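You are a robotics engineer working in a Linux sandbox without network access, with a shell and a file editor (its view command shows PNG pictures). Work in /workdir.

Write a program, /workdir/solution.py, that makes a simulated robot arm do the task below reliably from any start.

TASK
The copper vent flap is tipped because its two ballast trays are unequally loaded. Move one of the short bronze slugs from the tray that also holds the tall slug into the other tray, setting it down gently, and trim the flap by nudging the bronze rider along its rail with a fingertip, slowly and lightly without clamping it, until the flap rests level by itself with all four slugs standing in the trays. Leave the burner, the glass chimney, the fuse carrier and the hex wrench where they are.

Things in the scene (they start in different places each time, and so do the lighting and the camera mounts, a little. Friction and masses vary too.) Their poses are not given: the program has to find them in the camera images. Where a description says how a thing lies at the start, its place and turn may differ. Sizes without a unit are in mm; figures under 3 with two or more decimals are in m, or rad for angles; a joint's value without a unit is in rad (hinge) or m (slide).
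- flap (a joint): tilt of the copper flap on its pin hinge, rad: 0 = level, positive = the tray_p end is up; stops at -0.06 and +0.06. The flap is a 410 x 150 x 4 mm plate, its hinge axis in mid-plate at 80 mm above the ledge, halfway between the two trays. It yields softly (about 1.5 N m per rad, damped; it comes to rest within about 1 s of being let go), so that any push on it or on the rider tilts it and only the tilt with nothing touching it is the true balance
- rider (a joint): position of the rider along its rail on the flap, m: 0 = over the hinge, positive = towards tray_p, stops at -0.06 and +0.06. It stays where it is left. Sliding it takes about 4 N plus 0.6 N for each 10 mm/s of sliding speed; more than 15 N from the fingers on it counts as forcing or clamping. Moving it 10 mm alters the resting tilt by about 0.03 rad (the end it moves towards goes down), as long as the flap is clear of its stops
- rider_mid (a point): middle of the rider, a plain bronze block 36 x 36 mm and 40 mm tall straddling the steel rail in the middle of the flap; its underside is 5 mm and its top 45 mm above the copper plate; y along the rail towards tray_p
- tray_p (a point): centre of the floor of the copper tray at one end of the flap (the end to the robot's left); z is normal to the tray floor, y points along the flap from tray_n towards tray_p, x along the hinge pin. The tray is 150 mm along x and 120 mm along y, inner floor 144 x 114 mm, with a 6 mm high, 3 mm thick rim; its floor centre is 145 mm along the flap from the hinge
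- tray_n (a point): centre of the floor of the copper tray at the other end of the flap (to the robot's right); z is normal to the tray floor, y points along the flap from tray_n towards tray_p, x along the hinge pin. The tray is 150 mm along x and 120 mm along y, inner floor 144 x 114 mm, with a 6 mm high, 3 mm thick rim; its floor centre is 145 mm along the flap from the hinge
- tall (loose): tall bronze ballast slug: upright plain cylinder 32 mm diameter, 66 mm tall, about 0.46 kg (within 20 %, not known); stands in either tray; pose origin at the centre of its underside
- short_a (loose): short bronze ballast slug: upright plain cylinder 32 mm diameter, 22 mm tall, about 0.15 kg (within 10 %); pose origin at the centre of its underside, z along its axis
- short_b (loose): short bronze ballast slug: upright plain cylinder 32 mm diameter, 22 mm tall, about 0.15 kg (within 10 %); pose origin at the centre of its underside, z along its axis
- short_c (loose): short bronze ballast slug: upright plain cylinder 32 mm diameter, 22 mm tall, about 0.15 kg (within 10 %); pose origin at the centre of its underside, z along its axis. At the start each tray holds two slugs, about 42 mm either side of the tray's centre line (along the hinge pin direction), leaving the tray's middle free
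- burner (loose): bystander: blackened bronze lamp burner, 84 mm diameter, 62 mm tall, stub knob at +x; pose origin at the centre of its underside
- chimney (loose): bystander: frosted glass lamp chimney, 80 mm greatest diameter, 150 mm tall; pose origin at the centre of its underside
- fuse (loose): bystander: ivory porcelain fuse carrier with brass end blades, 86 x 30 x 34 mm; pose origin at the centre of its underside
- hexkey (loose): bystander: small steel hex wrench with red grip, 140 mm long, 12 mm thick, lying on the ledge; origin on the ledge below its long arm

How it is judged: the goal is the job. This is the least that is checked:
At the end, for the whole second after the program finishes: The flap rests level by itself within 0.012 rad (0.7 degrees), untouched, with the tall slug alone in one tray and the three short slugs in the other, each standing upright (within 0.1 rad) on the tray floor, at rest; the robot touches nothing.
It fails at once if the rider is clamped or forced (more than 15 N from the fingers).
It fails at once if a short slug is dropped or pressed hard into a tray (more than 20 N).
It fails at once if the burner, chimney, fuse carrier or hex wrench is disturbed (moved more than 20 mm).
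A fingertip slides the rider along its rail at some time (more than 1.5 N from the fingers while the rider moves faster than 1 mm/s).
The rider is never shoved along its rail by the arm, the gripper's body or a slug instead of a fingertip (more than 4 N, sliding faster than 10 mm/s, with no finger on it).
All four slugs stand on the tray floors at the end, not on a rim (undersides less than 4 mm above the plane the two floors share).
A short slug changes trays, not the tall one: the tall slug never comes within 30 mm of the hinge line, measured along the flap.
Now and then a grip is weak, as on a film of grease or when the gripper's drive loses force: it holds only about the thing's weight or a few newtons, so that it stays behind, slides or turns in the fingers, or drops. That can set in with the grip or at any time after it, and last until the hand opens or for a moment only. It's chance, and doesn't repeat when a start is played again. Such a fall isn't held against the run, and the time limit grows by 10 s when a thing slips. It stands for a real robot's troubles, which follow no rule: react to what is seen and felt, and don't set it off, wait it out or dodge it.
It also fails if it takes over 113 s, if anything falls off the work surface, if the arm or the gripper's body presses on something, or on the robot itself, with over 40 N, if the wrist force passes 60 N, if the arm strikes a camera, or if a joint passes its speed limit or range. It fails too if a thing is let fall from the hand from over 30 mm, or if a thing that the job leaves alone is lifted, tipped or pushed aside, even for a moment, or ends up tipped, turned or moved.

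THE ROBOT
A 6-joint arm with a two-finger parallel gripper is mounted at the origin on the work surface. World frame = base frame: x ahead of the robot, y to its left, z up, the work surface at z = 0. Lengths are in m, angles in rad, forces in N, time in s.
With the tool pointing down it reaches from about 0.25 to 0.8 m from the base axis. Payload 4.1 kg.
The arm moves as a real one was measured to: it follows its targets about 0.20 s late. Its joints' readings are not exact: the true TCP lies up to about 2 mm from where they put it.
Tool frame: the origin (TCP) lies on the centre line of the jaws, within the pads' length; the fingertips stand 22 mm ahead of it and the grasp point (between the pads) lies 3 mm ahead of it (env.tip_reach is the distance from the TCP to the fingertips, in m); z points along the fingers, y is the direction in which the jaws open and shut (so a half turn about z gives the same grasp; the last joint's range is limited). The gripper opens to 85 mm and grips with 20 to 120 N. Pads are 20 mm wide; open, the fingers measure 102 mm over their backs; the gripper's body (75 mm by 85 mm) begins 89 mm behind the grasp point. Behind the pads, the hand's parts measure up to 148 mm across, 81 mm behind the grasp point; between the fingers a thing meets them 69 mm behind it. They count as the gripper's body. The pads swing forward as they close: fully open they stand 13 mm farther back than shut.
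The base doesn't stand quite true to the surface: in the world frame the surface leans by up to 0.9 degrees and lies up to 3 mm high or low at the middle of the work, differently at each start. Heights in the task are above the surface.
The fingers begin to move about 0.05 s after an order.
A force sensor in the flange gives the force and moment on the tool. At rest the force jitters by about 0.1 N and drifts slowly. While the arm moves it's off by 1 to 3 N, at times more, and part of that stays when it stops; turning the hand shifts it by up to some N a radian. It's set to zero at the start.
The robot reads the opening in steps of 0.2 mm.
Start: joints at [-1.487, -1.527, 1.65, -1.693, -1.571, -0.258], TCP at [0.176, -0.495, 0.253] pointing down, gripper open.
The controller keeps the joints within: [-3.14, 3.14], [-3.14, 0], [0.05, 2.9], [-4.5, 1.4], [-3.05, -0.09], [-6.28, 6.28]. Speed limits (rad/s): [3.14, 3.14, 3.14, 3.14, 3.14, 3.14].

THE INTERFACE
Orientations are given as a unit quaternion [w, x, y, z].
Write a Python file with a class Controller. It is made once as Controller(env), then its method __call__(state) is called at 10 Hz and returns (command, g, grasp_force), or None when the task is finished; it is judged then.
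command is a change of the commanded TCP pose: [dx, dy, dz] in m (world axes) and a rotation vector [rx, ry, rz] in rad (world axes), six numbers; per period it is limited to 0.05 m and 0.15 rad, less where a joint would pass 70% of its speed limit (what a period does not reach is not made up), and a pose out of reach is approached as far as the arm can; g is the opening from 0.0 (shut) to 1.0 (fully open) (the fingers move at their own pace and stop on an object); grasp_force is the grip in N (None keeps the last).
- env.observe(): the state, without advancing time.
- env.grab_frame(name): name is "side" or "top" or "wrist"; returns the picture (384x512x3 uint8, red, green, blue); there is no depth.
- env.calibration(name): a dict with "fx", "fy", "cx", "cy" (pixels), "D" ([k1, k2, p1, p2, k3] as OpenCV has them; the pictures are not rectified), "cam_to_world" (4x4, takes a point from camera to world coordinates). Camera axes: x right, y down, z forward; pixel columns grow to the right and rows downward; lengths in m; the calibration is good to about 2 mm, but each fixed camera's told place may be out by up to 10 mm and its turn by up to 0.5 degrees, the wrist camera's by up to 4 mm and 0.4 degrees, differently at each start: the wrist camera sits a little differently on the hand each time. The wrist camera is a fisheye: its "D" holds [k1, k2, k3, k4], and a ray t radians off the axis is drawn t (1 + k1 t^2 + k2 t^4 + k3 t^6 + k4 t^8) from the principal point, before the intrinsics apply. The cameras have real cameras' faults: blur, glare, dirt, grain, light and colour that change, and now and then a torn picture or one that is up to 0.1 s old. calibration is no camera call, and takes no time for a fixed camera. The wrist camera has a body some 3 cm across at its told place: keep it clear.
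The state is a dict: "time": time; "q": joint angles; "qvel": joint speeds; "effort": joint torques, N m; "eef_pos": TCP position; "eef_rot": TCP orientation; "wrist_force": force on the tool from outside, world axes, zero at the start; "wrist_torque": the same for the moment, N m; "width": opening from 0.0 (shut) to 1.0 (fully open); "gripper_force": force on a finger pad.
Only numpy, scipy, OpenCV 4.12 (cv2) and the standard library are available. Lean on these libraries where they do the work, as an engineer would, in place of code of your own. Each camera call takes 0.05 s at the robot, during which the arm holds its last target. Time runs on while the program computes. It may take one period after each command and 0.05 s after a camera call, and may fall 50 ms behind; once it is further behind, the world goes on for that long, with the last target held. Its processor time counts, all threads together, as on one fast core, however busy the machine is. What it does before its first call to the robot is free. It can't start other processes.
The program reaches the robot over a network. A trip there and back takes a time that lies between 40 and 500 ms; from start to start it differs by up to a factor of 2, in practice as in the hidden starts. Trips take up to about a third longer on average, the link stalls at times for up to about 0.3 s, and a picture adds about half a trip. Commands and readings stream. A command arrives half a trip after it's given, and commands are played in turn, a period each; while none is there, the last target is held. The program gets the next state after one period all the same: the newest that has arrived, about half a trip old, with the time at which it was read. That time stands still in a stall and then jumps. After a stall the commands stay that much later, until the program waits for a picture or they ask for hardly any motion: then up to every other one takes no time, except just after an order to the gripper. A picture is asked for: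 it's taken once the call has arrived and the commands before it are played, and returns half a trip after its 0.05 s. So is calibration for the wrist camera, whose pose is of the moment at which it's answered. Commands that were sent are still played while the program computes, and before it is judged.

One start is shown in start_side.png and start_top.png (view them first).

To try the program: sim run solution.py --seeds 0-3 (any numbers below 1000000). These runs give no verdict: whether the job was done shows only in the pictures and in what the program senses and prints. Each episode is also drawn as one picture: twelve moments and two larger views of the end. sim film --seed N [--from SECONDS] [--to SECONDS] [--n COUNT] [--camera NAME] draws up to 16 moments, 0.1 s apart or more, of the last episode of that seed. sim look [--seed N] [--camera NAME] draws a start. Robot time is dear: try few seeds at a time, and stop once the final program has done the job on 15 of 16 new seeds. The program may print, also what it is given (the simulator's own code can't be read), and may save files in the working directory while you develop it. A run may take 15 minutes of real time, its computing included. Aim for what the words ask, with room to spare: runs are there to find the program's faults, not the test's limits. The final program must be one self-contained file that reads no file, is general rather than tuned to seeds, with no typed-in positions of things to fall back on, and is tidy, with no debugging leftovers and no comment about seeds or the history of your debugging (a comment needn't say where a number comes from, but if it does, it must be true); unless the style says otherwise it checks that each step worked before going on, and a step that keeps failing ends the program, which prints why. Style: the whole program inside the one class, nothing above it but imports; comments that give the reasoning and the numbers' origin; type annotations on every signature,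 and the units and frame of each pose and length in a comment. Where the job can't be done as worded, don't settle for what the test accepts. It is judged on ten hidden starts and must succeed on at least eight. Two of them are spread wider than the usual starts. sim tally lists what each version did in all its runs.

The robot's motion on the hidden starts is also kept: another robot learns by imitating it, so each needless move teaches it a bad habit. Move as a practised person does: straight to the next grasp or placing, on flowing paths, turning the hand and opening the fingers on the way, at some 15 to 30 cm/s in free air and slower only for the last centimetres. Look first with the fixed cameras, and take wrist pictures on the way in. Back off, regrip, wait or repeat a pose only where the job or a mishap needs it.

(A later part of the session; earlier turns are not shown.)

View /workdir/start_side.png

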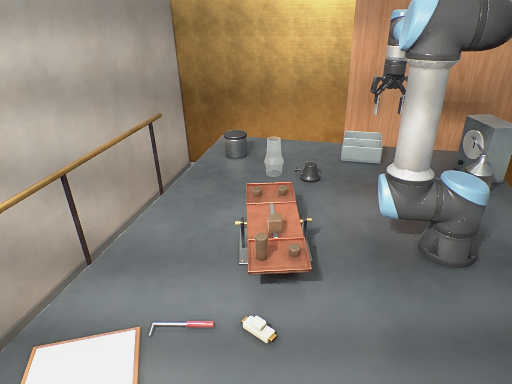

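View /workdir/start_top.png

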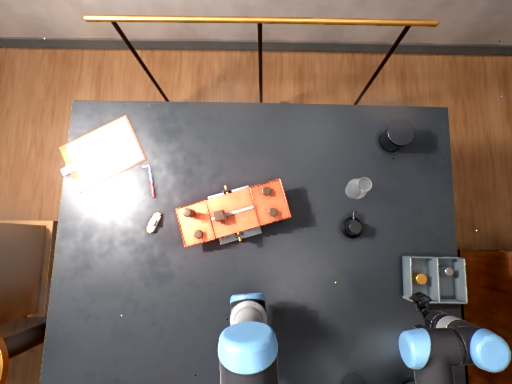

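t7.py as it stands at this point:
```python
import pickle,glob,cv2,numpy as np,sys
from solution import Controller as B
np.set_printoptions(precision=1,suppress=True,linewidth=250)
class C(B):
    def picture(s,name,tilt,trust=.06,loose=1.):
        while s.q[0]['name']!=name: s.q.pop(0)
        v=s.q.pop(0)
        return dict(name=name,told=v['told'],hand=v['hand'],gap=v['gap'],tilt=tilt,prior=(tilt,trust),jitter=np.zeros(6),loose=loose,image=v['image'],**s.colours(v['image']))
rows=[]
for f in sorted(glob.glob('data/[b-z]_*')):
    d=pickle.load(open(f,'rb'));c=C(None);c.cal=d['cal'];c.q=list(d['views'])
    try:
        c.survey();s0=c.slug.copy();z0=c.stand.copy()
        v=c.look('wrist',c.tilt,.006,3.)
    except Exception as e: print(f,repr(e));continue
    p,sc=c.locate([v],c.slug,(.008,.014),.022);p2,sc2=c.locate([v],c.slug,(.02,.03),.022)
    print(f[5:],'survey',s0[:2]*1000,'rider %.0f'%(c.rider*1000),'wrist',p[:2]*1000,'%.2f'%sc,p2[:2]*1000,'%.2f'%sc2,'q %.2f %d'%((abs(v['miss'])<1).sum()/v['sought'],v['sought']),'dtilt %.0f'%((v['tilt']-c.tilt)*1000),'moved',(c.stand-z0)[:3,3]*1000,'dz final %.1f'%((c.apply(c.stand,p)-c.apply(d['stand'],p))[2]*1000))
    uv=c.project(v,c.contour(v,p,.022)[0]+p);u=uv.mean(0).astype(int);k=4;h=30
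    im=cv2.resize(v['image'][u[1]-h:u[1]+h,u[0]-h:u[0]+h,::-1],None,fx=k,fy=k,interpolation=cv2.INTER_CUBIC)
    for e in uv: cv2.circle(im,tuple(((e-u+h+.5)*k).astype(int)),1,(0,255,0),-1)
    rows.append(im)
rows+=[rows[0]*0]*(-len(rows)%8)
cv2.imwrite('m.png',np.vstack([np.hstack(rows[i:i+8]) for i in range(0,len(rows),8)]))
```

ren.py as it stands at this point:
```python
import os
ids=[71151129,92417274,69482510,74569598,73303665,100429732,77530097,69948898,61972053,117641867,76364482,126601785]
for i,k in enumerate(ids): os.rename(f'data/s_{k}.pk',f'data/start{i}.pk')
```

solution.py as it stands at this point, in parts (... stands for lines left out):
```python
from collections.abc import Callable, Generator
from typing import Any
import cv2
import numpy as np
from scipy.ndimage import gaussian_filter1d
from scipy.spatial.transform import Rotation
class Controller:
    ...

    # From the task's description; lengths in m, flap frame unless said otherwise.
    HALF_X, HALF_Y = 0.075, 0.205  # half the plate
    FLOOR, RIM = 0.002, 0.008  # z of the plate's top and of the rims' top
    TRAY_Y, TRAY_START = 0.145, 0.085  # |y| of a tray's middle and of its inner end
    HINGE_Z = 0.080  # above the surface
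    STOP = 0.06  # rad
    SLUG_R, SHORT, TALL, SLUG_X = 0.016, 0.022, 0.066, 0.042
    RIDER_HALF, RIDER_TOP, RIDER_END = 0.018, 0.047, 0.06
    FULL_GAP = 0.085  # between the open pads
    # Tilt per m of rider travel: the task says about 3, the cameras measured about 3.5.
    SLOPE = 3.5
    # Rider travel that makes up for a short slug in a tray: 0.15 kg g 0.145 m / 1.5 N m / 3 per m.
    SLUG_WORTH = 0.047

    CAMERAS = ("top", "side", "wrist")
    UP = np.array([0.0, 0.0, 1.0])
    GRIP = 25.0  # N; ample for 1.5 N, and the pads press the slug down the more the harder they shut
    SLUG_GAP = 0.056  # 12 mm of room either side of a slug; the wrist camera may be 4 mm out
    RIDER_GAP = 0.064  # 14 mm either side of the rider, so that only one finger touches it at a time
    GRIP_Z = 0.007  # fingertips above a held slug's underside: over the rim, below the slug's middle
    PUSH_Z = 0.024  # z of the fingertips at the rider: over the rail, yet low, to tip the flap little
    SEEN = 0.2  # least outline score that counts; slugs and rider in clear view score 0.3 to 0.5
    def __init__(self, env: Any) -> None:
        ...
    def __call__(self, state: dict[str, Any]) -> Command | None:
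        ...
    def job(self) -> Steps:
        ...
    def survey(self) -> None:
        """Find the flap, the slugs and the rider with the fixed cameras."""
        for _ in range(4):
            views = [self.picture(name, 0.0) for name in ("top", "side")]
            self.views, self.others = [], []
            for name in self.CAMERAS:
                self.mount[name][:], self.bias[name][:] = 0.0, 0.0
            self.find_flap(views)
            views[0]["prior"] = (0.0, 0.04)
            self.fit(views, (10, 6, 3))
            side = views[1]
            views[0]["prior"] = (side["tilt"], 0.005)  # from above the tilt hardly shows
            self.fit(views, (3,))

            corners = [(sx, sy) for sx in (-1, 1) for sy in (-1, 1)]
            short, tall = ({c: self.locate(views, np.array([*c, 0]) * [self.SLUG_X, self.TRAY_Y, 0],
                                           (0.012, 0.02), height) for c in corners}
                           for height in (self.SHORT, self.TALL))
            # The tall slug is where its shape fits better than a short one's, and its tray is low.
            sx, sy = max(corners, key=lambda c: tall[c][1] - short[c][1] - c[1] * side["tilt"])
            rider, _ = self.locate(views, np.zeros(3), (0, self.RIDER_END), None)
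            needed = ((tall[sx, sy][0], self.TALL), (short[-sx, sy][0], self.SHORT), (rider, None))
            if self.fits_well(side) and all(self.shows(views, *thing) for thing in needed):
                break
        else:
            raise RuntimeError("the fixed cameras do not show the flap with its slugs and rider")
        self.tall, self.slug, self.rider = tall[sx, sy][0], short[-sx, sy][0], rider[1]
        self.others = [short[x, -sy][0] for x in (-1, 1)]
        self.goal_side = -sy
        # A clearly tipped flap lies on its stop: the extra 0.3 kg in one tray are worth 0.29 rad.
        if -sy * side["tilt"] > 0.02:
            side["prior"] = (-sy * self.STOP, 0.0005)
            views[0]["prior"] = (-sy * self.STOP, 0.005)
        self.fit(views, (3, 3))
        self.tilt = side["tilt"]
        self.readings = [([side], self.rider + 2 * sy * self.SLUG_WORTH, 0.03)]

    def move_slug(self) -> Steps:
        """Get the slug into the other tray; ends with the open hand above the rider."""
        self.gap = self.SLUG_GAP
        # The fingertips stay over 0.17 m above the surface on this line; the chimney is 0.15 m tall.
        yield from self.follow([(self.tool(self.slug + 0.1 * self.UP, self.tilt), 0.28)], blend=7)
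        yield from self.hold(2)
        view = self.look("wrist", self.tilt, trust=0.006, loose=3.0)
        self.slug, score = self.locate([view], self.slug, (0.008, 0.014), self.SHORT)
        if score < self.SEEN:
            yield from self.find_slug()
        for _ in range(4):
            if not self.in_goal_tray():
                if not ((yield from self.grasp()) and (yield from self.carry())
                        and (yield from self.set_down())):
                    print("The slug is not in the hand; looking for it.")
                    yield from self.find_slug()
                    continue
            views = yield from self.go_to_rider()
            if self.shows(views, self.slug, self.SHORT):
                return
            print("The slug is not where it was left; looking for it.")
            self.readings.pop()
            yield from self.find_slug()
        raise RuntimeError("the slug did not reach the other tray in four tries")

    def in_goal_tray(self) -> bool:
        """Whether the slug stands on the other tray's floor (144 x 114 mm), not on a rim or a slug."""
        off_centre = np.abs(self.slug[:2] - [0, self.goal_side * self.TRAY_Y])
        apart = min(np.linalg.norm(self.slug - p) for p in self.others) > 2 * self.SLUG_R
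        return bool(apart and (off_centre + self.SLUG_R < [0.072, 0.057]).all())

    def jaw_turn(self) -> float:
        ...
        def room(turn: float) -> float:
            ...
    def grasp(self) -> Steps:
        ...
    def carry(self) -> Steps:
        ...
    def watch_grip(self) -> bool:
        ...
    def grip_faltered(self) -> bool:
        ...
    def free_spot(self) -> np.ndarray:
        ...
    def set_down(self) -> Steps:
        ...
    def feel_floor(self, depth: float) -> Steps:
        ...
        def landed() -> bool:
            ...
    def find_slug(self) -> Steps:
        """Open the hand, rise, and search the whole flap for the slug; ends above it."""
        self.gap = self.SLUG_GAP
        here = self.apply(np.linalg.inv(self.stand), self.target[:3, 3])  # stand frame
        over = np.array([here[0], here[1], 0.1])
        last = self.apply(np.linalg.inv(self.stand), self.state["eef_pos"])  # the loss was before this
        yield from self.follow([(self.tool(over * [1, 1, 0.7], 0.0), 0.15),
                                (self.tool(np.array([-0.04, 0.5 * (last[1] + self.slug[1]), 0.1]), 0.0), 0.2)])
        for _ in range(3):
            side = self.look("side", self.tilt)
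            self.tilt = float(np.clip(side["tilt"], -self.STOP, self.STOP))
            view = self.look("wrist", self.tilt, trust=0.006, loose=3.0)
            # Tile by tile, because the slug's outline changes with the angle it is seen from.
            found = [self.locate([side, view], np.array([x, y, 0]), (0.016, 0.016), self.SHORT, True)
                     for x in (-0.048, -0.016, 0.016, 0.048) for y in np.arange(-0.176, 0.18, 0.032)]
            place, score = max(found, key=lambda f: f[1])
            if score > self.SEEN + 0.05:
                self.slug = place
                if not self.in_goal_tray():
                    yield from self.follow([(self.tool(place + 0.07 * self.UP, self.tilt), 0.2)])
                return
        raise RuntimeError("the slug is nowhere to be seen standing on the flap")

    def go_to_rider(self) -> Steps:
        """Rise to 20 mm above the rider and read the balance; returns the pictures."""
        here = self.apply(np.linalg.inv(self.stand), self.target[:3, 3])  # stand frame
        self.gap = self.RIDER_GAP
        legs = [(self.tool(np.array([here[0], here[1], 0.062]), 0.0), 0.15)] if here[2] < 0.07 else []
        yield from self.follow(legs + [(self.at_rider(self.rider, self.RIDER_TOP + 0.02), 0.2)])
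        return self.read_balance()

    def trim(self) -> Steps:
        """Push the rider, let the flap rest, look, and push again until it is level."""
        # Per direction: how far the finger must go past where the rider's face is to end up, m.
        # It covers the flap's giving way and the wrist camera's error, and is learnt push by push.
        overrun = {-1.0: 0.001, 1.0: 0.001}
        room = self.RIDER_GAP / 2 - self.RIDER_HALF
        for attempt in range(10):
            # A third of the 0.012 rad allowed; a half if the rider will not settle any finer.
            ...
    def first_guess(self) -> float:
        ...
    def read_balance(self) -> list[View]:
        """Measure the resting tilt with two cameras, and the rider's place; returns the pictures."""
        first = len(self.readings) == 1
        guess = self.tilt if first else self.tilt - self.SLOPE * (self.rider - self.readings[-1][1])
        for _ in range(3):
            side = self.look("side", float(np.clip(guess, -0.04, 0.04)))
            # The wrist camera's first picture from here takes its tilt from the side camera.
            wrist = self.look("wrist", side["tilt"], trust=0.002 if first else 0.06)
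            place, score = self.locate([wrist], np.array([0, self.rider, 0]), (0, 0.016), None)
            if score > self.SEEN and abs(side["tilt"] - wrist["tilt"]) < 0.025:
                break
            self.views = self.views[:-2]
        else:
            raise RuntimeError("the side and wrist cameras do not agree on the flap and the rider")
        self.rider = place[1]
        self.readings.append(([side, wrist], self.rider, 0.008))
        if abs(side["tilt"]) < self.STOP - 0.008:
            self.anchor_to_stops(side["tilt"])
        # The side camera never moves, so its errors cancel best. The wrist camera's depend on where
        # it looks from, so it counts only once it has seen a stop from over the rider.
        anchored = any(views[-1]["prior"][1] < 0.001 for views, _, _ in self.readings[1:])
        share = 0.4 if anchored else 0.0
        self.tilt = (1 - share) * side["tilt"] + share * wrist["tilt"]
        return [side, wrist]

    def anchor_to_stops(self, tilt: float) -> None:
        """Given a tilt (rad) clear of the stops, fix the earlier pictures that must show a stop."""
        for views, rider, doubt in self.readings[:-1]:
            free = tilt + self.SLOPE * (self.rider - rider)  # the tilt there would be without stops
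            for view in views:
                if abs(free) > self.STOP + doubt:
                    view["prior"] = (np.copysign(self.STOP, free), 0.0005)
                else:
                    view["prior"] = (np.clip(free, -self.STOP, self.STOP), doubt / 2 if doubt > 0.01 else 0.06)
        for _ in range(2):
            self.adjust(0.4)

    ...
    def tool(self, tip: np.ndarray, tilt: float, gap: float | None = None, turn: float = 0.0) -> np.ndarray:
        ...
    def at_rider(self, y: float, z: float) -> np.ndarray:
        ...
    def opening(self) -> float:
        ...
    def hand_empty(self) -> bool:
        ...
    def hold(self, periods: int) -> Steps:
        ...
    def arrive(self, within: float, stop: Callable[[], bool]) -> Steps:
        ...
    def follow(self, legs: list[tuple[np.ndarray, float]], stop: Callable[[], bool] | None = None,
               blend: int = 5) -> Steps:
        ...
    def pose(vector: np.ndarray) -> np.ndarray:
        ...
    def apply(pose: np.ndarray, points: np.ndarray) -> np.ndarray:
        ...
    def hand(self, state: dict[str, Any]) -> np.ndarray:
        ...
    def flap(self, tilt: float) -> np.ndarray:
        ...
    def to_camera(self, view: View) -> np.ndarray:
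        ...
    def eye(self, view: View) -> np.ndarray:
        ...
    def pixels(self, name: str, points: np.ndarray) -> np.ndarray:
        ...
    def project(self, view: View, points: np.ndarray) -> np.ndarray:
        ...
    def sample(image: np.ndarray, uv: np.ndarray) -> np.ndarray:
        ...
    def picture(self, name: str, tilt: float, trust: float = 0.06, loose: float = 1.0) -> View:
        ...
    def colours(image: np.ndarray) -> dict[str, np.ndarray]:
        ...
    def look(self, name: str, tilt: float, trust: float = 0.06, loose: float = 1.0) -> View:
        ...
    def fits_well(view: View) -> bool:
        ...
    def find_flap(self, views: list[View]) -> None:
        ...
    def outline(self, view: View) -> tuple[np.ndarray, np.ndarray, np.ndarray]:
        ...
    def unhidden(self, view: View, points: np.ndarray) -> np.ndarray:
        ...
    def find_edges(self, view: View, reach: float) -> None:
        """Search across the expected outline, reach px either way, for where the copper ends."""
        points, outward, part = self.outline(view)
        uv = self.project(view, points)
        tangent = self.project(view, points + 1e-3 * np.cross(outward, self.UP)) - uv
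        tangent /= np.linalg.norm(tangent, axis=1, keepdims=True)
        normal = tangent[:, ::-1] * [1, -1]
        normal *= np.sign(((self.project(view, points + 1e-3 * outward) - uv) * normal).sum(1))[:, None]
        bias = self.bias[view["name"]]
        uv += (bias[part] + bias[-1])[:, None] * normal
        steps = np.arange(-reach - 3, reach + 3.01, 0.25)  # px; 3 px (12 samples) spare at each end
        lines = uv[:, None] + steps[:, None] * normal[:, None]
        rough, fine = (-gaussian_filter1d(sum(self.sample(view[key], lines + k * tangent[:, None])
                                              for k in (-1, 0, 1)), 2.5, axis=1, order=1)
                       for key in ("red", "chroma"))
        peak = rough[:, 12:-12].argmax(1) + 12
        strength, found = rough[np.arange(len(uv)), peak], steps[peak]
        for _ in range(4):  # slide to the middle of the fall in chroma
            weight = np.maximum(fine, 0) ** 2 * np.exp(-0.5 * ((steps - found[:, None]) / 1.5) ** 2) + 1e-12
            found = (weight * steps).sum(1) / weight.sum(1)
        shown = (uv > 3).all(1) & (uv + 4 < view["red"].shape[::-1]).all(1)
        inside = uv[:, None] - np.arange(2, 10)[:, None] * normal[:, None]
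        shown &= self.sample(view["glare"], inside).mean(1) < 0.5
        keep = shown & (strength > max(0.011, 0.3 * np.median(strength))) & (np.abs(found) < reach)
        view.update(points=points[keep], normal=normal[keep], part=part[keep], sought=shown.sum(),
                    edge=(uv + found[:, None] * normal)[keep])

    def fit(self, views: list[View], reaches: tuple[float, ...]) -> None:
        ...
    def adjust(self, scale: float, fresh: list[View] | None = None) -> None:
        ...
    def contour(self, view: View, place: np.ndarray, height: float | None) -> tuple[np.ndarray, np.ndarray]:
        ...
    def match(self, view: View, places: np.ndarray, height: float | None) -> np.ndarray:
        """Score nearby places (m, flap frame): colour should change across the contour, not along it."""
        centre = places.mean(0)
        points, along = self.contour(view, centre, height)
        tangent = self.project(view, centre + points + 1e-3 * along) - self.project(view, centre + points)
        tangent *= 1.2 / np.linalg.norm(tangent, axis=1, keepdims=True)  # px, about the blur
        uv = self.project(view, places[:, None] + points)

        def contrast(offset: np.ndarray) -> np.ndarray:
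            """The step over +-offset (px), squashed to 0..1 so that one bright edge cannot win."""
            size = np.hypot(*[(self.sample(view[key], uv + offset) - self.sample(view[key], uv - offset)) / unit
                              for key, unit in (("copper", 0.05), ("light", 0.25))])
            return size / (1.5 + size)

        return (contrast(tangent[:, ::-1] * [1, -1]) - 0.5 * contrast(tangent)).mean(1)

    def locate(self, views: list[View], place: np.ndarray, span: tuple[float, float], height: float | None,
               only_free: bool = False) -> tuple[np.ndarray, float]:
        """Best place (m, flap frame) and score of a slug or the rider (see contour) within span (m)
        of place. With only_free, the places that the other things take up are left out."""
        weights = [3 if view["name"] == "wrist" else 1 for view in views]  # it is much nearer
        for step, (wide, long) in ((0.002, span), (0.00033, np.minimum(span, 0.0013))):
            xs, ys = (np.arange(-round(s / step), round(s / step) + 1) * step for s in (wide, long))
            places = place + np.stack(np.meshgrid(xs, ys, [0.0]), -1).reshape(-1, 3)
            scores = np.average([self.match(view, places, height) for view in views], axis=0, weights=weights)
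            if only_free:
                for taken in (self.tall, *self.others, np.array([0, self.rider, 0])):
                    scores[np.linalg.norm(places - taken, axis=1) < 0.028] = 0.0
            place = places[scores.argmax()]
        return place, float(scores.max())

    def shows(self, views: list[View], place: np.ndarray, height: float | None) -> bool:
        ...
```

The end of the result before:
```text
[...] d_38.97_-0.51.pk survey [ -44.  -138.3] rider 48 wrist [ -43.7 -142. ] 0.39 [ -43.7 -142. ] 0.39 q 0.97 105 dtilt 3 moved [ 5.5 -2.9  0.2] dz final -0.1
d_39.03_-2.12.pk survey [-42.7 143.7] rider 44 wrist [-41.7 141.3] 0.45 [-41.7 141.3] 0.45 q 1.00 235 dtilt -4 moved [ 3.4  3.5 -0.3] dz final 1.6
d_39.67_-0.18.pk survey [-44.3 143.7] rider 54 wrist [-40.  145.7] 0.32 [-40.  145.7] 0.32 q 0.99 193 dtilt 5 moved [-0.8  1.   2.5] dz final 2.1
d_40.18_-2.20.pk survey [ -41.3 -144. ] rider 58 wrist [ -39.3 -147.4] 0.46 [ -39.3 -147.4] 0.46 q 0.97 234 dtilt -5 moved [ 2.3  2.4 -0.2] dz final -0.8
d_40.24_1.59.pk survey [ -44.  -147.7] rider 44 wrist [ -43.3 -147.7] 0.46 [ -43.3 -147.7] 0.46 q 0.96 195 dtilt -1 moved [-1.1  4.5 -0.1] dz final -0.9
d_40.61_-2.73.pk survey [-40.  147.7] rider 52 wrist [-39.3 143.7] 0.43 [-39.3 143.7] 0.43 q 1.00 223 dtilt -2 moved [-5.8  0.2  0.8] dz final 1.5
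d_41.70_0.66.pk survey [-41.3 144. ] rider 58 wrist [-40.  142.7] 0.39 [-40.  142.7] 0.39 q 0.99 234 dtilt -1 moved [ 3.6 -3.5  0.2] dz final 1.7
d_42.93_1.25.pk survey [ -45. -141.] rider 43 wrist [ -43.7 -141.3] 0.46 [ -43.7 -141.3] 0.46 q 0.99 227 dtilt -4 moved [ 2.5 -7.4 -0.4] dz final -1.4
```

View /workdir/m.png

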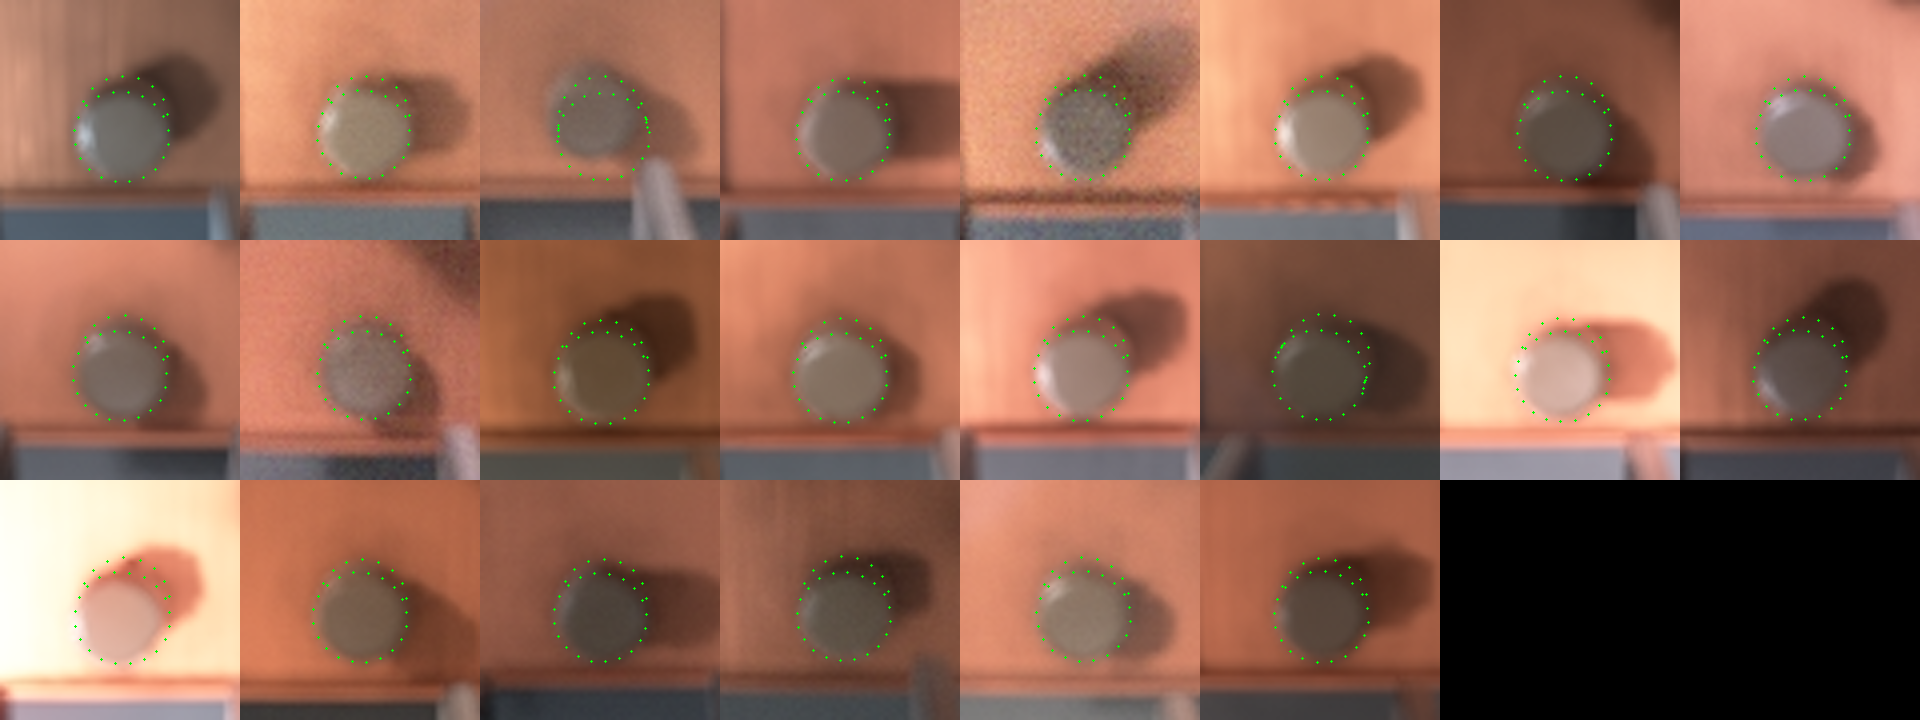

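```bash
cd /workdir; python3 - <<'E'
s=open('/workdir/solution.py').read()
def rep(a,b):
    global s
    assert s.count(a)==1,(s.count(a),a); s=s.replace(a,b)
rep('''        shown &= self.sample(view["glare"], inside).mean(1) < 0.5
''','''        glare = self.sample(view["glare"], inside).mean(1) > 0.5
        if view["name"] != "top":  # when that one is overexposed it is so all round, and still helps
            shown &= ~glare
''')
rep("sought=shown.sum(),\n                    edge=(uv + found[:, None] * normal)[keep])","sought=shown.sum(),\n                    clear=1 - glare.mean(), edge=(uv + found[:, None] * normal)[keep])")
rep('''        weights = [3 if view["name"] == "wrist" else 1 for view in views]  # it is much nearer
''','''        # The wrist camera is much the nearest; a view counts less the more of the flap is in glare.
        weights = [(3 if view["name"] == "wrist" else 1) * (0.1 + view["clear"] ** 2) for view in views]
''')
rep('''        uv = self.project(view, places[:, None] + points)
''','''        uv = self.project(view, places[:, None] + points)
        # From afar the bronze tops are overexposed along with the copper; from near they seldom are.
        hue = "copper" if view["name"] == "wrist" else "red"
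''')
rep('(("copper", 0.05),','((hue, 0.05),')
rep('''        self.slug, score = self.locate([view], self.slug, (0.008, 0.014), self.SHORT)
        if score < self.SEEN:
            yield from self.find_slug()
''','''        if not self.look_closer(view):
            yield from self.find_slug()
''')
rep('''    def in_goal_tray(self)''','''    def look_closer(self, wrist: View) -> bool:
        """Place the things anew with the first wrist picture; returns whether it shows the slug."""
        self.slug, *self.others = (self.locate(self.views, np.sign(p) * self.SLUG_PLACE, self.SLUG_SPAN, self.SHORT)[0]
                                   for p in (self.slug, *self.others))
        self.rider = self.locate(self.views, np.zeros(3), (0, self.RIDER_END), None)[0][1]
        side = self.readings[0][0]
        self.readings = [(side, self.rider - 2 * self.goal_side * self.SLUG_WORTH, 0.03)]
        self.slug, score = self.locate([wrist], self.slug, (0.006, 0.006), self.SHORT)
        return score > self.SEEN

    def in_goal_tray(self)''')
rep('''        side = self.readings[0][0]
        self.readings = [(side, self.rider - 2 * self.goal_side * self.SLUG_WORTH, 0.03)]
''','''        start = [view for view in self.views if view["name"] == "side"]
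        self.readings = [(start, self.rider - 2 * self.goal_side * self.SLUG_WORTH, 0.03)]
''')
rep("        self.readings = [([side], self.rider + 2 * sy * self.SLUG_WORTH, 0.03)]\n","")
rep('''self.locate(views, np.array([*c, 0]) * [self.SLUG_X, self.TRAY_Y, 0],
                                           (0.012, 0.02), height) for c in corners}
                           for height in (self.SHORT, self.TALL))''','''self.locate(views, self.SLUG_PLACE * [*c, 0], self.SLUG_SPAN, height)
                            for c in corners} for height in (self.SHORT, self.TALL))''')
rep('''    SLUG_R, SHORT, TALL, SLUG_X = 0.016, 0.022, 0.066, 0.042
''','''    SLUG_R, SHORT, TALL = 0.016, 0.022, 0.066
    SLUG_PLACE = np.array([0.042, TRAY_Y, 0.0])  # |x|, |y| about which the slugs are searched for
    SLUG_SPAN = (0.012, 0.02)  # and how far either way
''')
a=s.index("        for _ in range(3):\n            side = self.look(\"side\", float(np.clip(guess");b=s.index("    def anchor_to_stops")
s=s[:a]+'''        for _ in range(3):
            side = self.look("side", float(np.clip(guess, -0.04, 0.04)))
            # The wrist camera's first picture from here takes its tilt from the side camera.
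            wrist = self.look("wrist", side["tilt"], trust=0.002 if first else 0.06)
            views, place = [side, wrist], np.array([0, self.rider, 0])
            if first:  # the fingers are about to go down beside it, so search the whole rail
                place, _ = self.locate(views, np.zeros(3), (0, self.RIDER_END), None)
            closer, score = self.locate([wrist], place, (0, 0.006 if first else 0.012), None)
            agree = not self.sees_both_ends(wrist) or abs(side["tilt"] - wrist["tilt"]) < 0.025
            if agree and (not first or self.shows(views, place, None)):
                break
            self.views = self.views[:-2]
        else:
            raise RuntimeError("the side and wrist cameras do not agree on the flap and the rider")
        self.rider = (closer if score > self.SEEN else place)[1]  # in glare: where it was pushed to
        self.readings.append((views, self.rider, 0.008))
        if abs(side["tilt"]) < self.STOP - 0.008:
            self.anchor_to_stops(side["tilt"])
        # The side camera never moves, so its errors cancel best. The wrist camera's depend on where
        # it looks from, so it counts only once it has seen a stop from over the rider.
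        anchored = any(v[-1]["prior"][1] < 0.001 and self.sees_both_ends(v[-1]) for v, _, _ in self.readings[1:])
        share = 0.4 if anchored and self.sees_both_ends(wrist) else 0.0
        self.tilt = (1 - share) * side["tilt"] + share * wrist["tilt"]
        return views

    @staticmethod
    def sees_both_ends(view: View) -> bool:
        """Whether both ends of the flap, which tell most of its tilt, were found in a view."""
        return bool(np.bincount(view["part"], minlength=8)[[3, 7]].min() >= 8)

'''+s[b:]
open('/workdir/solution.py','w').write(s)
s=open('t7.py').read()
rep("p,sc=c.locate([v],c.slug,(.008,.014),.022);","r0=c.rider;c.look_closer(v);p,sc=c.locate([v],c.slug,(0,0),.022);")
rep("'rider %.0f'%(c.rider*1000)","'rider %.0f %.0f'%(r0*1000,c.rider*1000),np.array(c.others)[:,:2].ravel()*1000,[round(float(x['clear']),1) for x in c.views]")
rep(",'moved',(c.stand-z0)[:3,3]*1000,'dz final %.1f'%((c.apply(c.stand,p)-c.apply(d['stand'],p))[2]*1000))",")")
s=s.replace("    uv=c.project(v,c.contour","""    c.q=[x for x in c.q if x['gap']>.058];out=''
    while len(c.q)>1:
        if len(c.readings)>1: c.rider=c.rider_next(d,c.q[1])
        a,b=c.read_balance();out+=' | %.1f %.1f %.1f r%.1f %d'%(c.tilt*1000,a['tilt']*1000,b['tilt']*1000,c.rider*1000,c.sees_both_ends(b))
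    print('      ',out)
    uv=c.project(v,c.contour""").replace("rows=[]","C.rider_next=lambda c,d,v:c.apply(np.linalg.inv(c.stand),v['hand'][:3,3])[1]\nrows=[]")
open('t7.py','w').write(s)
E
python3 t7.py; python3 - <<'E'
import pickle,numpy as np
from solution import Controller as B
class C(B):
    def picture(s,name,tilt):
        s.n+=1;c=s.cal[name];return dict(name=name,told=c['cam_to_world'],hand=s.hand(s.d['st']),gap=.085,tilt=tilt,prior=(tilt,.06),jitter=np.zeros(6),loose=1,**s.colours(s.d[name][s.k]))
for i in range(12):
  for k in (0,1):
    c=C(None);c.n=0;c.k=k;c.d=pickle.load(open(f'data/start{i}.pk','rb'));c.cal={n:c.d['c'+n] for n in c.CAMERAS};c.survey();print(i,c.n,c.tall[:2].round(3),c.slug[:2].round(3),round(c.rider,3),end='   ' if k==0 else '\n')
E
```

```text
b_36.62_-3.76.pk survey [-46.  146.7] rider 54 53 [ -42.3 -141.    43.  -139. ] [1.0, 1.0, 1.0] wrist [-43.3 142.7] 0.44 [-43.7 142.7] 0.44 q 0.99 233 dtilt 0
        | -59.5 -59.5 -60.4 r50.0 1 | -59.7 -59.7 -56.9 r1.0 1 | -6.5 -6.6 -6.4 r-27.1 1 | -0.5 -0.8 0.0 r-29.0 1 | -59.7 -60.1 -59.0 r-7.5 1 | 55.5 55.5 60.3 r-46.4 0
b_37.86_-1.45.pk survey [-44. 148.] rider 53 50 [ -42.7 -142.7   39.3 -136. ] [0.1, 1.0, 1.0] wrist [-42.3 144.3] 0.44 [-42.3 144.7] 0.44 q 1.00 235 dtilt -5
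        | -60.5 -60.5 -62.8 r45.0 1 | -33.4 -31.6 -36.2 r0.2 1 | 2.9 4.1 1.2 r-10.0 1 | -61.2 -61.0 -61.4 r8.2 1 | 59.1 59.9 57.8 r-29.2 1
b_40.66_-0.42.pk survey [ -40.  -126.7] rider 60 51 [-41.3 140.3  43.7 148.3] [0.2, 1.0, 1.0] wrist [ -38.7 -141.3] 0.41 [ -38.7 -141.3] 0.41 q 0.98 221 dtilt -3
        | -56.7 -56.7 -57.1 r49.3 1 | -37.8 -37.5 -38.1 r0.1 1 | 0.1 0.4 -0.4 r-11.2 1 | -58.5 -58.4 -58.6 r6.7 1 | 60.2 58.9 62.1 r-31.3 1
b_41.94_-0.44.pk survey [ -44.3 -139.7] rider 51 43 [-43.3 143.3  44.  145.3] [1.0, 1.0, 0.6] wrist [ -43.3 -141. ] 0.43 [ -43.3 -141. ] 0.43 q 0.98 151 dtilt 1
        | -56.6 -56.6 -57.6 r50.0 1 | -38.6 -36.3 -42.0 r-11.5 1 | 0.2 3.4 -4.5 r-21.8 1 | -60.1 -58.0 -63.2 r-3.0 1 | 58.2 59.5 56.2 r-40.6 1
b_42.97_-2.88.pk survey [ -41.  -140.3] rider 44 44 [-45.7 149.   44.3 145.7] [1.0, 1.0, 0.9] wrist [ -38.7 -141. ] 0.43 [ -38.7 -141. ] 0.43 q 0.95 215 dtilt -1
        | -56.0 -56.0 -56.7 r43.7 1 | -9.6 -9.3 -10.1 r-5.1 1 | 1.5 1.8 1.0 r-8.7 1 | -58.3 -57.8 -59.1 r9.9 1 | 60.4 59.2 62.3 r-29.7 1
b_43.10_-3.17.pk survey [-40.  145.7] rider 55 53 [ -40.  -138.    43.7 -140.7] [1.0, 1.0, 1.0] wrist [-40.  143.3] 0.46 [-40.  143.3] 0.46 q 0.99 230 dtilt -1
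        | -60.1 -60.1 -60.4 r50.7 1 | -5.2 -6.2 -3.7 r3.9 1 | -3.9 -5.7 -1.3 r3.7 1 | 0.1 -1.9 2.9 r2.9 1 | -59.8 -60.4 -59.0 r26.4 1 | 51.1 48.9 54.2 r-12.1 1
c_38.64_0.35.pk survey [-44.3 146.7] rider 57 55 [ -42.7 -142.7   40.3 -139.3] [1.0, 1.0, 1.0] wrist [-44.7 145. ] 0.47 [-44.3 145. ] 0.47 q 0.99 235 dtilt 3
        | -60.3 -60.3 -61.2 r53.7 1 | 56.4 56.4 59.7 r2.2 1 | -30.7 -32.0 -28.7 r30.0 1 | 7.2 6.8 7.6 r20.1 1 | -3.1 -5.0 -0.4 r22.2 1
c_38.74_-2.33.pk survey [-41.3 148.7] rider 47 46 [ -39.  -145.7   41.  -141.7] [0.5, 1.0, 1.0] wrist [-39.3 147.7] 0.47 [-39.3 147.7] 0.47 q 0.99 233 dtilt 4
        | -59.5 -59.5 -60.3 r41.3 1 | -14.6 -14.7 -14.5 r3.3 1 | -2.9 -2.9 -3.0 r0.3 1
c_39.19_-2.75.pk survey [-43. 148.] rider 46 44 [ -40.  -138.7   44.7 -146.7] [0.8, 1.0, 1.0] wrist [-43.  146.3] 0.45 [-42.7 146.7] 0.45 q 1.00 232 dtilt -2
        | -23.9 -23.9 -24.8 r42.0 1 | -0.7 -0.7 -5.4 r33.8 1
c_40.31_-0.24.pk survey [-39.  144.7] rider 53 52 [ -39.7 -142.3   44.3 -141. ] [1.0, 1.0, 1.0] wrist [-39.7 142. ] 0.42 [-39.7 142. ] 0.42 q 0.99 228 dtilt -1
        | -61.0 -61.0 -62.2 r48.0 1 | -61.8 -61.8 -63.8 r-2.0 1 | -4.2 -2.9 -6.1 r-28.8 1 | -2.2 -2.1 -2.2 r-29.9 1
c_41.27_-1.38.pk survey [-45.3 147.7] rider 52 50 [ -39.7 -139.    41.7 -140. ] [1.0, 1.0, 1.0] wrist [-44.  145.7] 0.47 [-44.  145.7] 0.47 q 1.00 242 dtilt -0
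        | -60.5 -60.5 -61.5 r48.0 1 | -54.4 -54.4 -54.5 r1.0 1 | 42.1 40.4 44.6 r-26.3 1 | -4.5 -7.1 -0.6 r-14.1 1 | 2.0 0.3 4.6 r-15.1 1
c_42.62_-1.90.pk survey [-44.  147.3] rider 44 42 [ -41.7 -139.7   39.  -138.3] [0.6, 1.0, 1.0] wrist [-42.7 147. ] 0.47 [-42.7 147. ] 0.47 q 1.00 234 dtilt -3
        | -59.6 -59.6 -60.7 r40.0 1 | -50.9 -48.8 -54.1 r-1.3 1 | 1.7 3.8 -1.6 r-14.6 1
d_38.17_-0.61.pk survey [-44. 145.] rider 44 45 [ -39.7 -142.3   39.3 -143. ] [1.0, 1.0, 1.0] wrist [-43.3 142. ] 0.42 [-43.3 141.7] 0.42 q 1.00 235 dtilt -2
        | -59.3 -59.3 -60.1 r42.3 0 | -60.2 -60.2 -58.1 r-2.8 0 | -8.1 -8.1 -9.9 r-30.5 0 | -1.5 -1.5 -1.8 r-32.9 0 | -59.9 -59.9 -59.3 r-11.1 0 | 56.6 56.6 59.1 r-56.0 0
d_38.74_-3.32.pk survey [-45.7 148.7] rider 53 51 [ -39.3 -138.3   42.3 -141.7] [0.3, 1.0, 1.0] wrist [-42.3 146.3] 0.38 [-42.7 146.3] 0.38 q 0.98 232 dtilt -4
        | -59.2 -59.2 -60.9 r48.7 1 | 10.7 11.2 9.9 r1.4 1 | 1.4 0.6 2.5 r3.2 1 | -60.6 -60.0 -61.6 r26.2 1 | 57.1 56.3 58.3 r-18.1 1
d_38.97_-0.51.pk survey [ -44.  -138.3] rider 48 47 [-41.3 147.3  42.  145.7] [1.0, 1.0, 0.4] wrist [ -44. -142.] 0.40 [ -44. -142.] 0.40 q 0.97 105 dtilt 3
       
d_39.03_-2.12.pk survey [-42.7 143.7] rider 44 43 [ -43.3 -143.3   43.  -145. ] [1.0, 1.0, 1.0] wrist [-41.7 141.3] 0.45 [-41.7 141. ] 0.45 q 1.00 235 dtilt -4
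        | -61.4 -61.4 -62.1 r40.3 1 | -61.0 -61.0 -64.0 r-1.7 1 | -2.5 -3.2 -1.3 r-28.3 1 | -61.0 -60.5 -61.7 r-6.3 1 | 57.4 55.9 59.7 r-49.7 1
d_39.67_-0.18.pk survey [-44.7 143.7] rider 54 56 [ -43.  -143.    40.7 -139.3] [1.0, 1.0, 0.8] wrist [-40.7 146. ] 0.32 [-40.  145.7] 0.32 q 0.99 193 dtilt 5
        | -60.7 -60.7 -61.3 r52.3 0 | -20.9 -20.9 -16.8 r0.5 0 | -6.2 -6.2 -2.2 r-4.7 0 | -2.8 -2.8 0.7 r-6.0 0 | -60.6 -60.6 -57.7 r16.3 0 | 57.3 57.3 63.9 r-28.4 0
d_40.18_-2.20.pk survey [ -41.3 -144. ] rider 58 53 [-39.7 149.   39.3 143.3] [1.0, 1.0, 1.0] wrist [ -39.3 -147.7] 0.46 [ -39.3 -147.7] 0.46 q 0.97 234 dtilt -5
        | -59.9 -59.9 -59.8 r51.3 1 | -39.8 -38.8 -41.4 r-10.3 1 | -7.0 -6.5 -7.8 r-20.0 1 | -1.2 -0.8 -1.8 r-21.4 1 | -60.1 -60.3 -59.8 r2.6 1 | 60.6 60.4 60.9 r-41.4 1
d_40.24_1.59.pk survey [ -44.  -147.7] rider 44 39 [-40.7 142.7  40.7 140. ] [1.0, 1.0, 0.8] wrist [ -43.3 -148. ] 0.46 [ -43.7 -147.7] 0.46 q 0.96 195 dtilt -1
        | -57.5 -57.5 -58.2 r38.0 1 | 0.6 0.4 0.9 r8.0 1 | -58.8 -58.2 -59.7 r28.7 1 | 59.6 59.2 60.2 r-14.7 1
d_40.61_-2.73.pk survey [-40.3 148. ] rider 52 48 [ -41.3 -138.7   42.  -141.3] [1.0, 1.0, 1.0] wrist [-39.3 143.3] 0.43 [-39.3 143.7] 0.43 q 1.00 223 dtilt -2
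        | -59.8 -59.8 -60.8 r44.3 1 | -21.5 -21.6 -21.4 r2.6 1 | -4.4 -5.6 -2.6 r-1.5 1 | -1.1 -2.1 0.5 r-2.5 1 | -59.6 -59.8 -59.3 r23.2 1 | 55.5 51.9 60.9 r-21.1 1
d_41.70_0.66.pk survey [-41.3 144. ] rider 58 54 [ -40.3 -142.7   40.7 -140.3] [1.0, 1.0, 1.0] wrist [-40.  142.7] 0.39 [-39.7 142.7] 0.39 q 0.99 234 dtilt -1
        | -60.7 -60.7 -61.5 r51.7 1 | -45.2 -44.1 -46.9 r1.3 1 | -4.2 -4.1 -4.4 r-10.2 1 | -0.2 -0.1 -0.3 r-11.5 1 | -60.7 -60.4 -61.3 r11.6 1 | 59.0 58.3 60.1 r-31.8 1
d_42.93_1.25.pk survey [ -45. -141.] rider 43 42 [-43.7 146.3  42.  148. ] [1.0, 1.0, 1.0] wrist [ -44.  -141.3] 0.46 [ -44.  -141.3] 0.46 q 0.99 227 dtilt -4
        | -54.8 -54.8 -55.4 r43.0 1 | -3.9 -6.0 -0.6 r6.2 1 | -58.4 -59.3 -57.2 r29.2 1 | 60.8 58.7 64.0 r-14.8 1
0 2 [ 0.044 -0.143] [-0.045 -0.143] 0.049   0 2 [ 0.044 -0.143] [-0.045 -0.143] 0.05
1 2 [0.043 0.145] [-0.039  0.148] 0.057   1 2 [0.043 0.145] [-0.039  0.148] 0.057
2 2 [ 0.038 -0.143] [-0.041 -0.141] 0.053   2 2 [ 0.038 -0.142] [-0.042 -0.141] 0.053
3 2 [ 0.037 -0.139] [-0.042 -0.141] 0.051   3 2 [ 0.038 -0.138] [-0.042 -0.141] 0.053
4 2 [0.042 0.147] [-0.04   0.149] 0.057   4 2 [0.043 0.146] [-0.041  0.149] 0.056
5 2 [ 0.041 -0.143] [-0.038 -0.137] 0.053   5 2 [ 0.04  -0.143] [-0.039 -0.137] 0.053
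6 2 [ 0.041 -0.14 ] [-0.041 -0.139] 0.044   6 2 [ 0.04  -0.142] [-0.041 -0.14 ] 0.044
7 2 [0.038 0.151] [-0.046  0.147] 0.054   7 2 [0.038 0.152] [-0.046  0.146] 0.054
8 2 [ 0.04  -0.144] [-0.044 -0.139] 0.05   8 2 [ 0.041 -0.143] [-0.044 -0.139] 0.05
9 2 [ 0.044 -0.138] [-0.04  -0.126] 0.06   9 2 [ 0.045 -0.142] [-0.04  -0.127] 0.06
10 2 [0.04  0.145] [-0.041  0.147] 0.055   10 2 [0.04  0.145] [-0.041  0.147] 0.055
11 2 [0.038 0.152] [-0.044  0.149] 0.053   11 2 [0.038 0.152] [-0.044  0.148] 0.053
```

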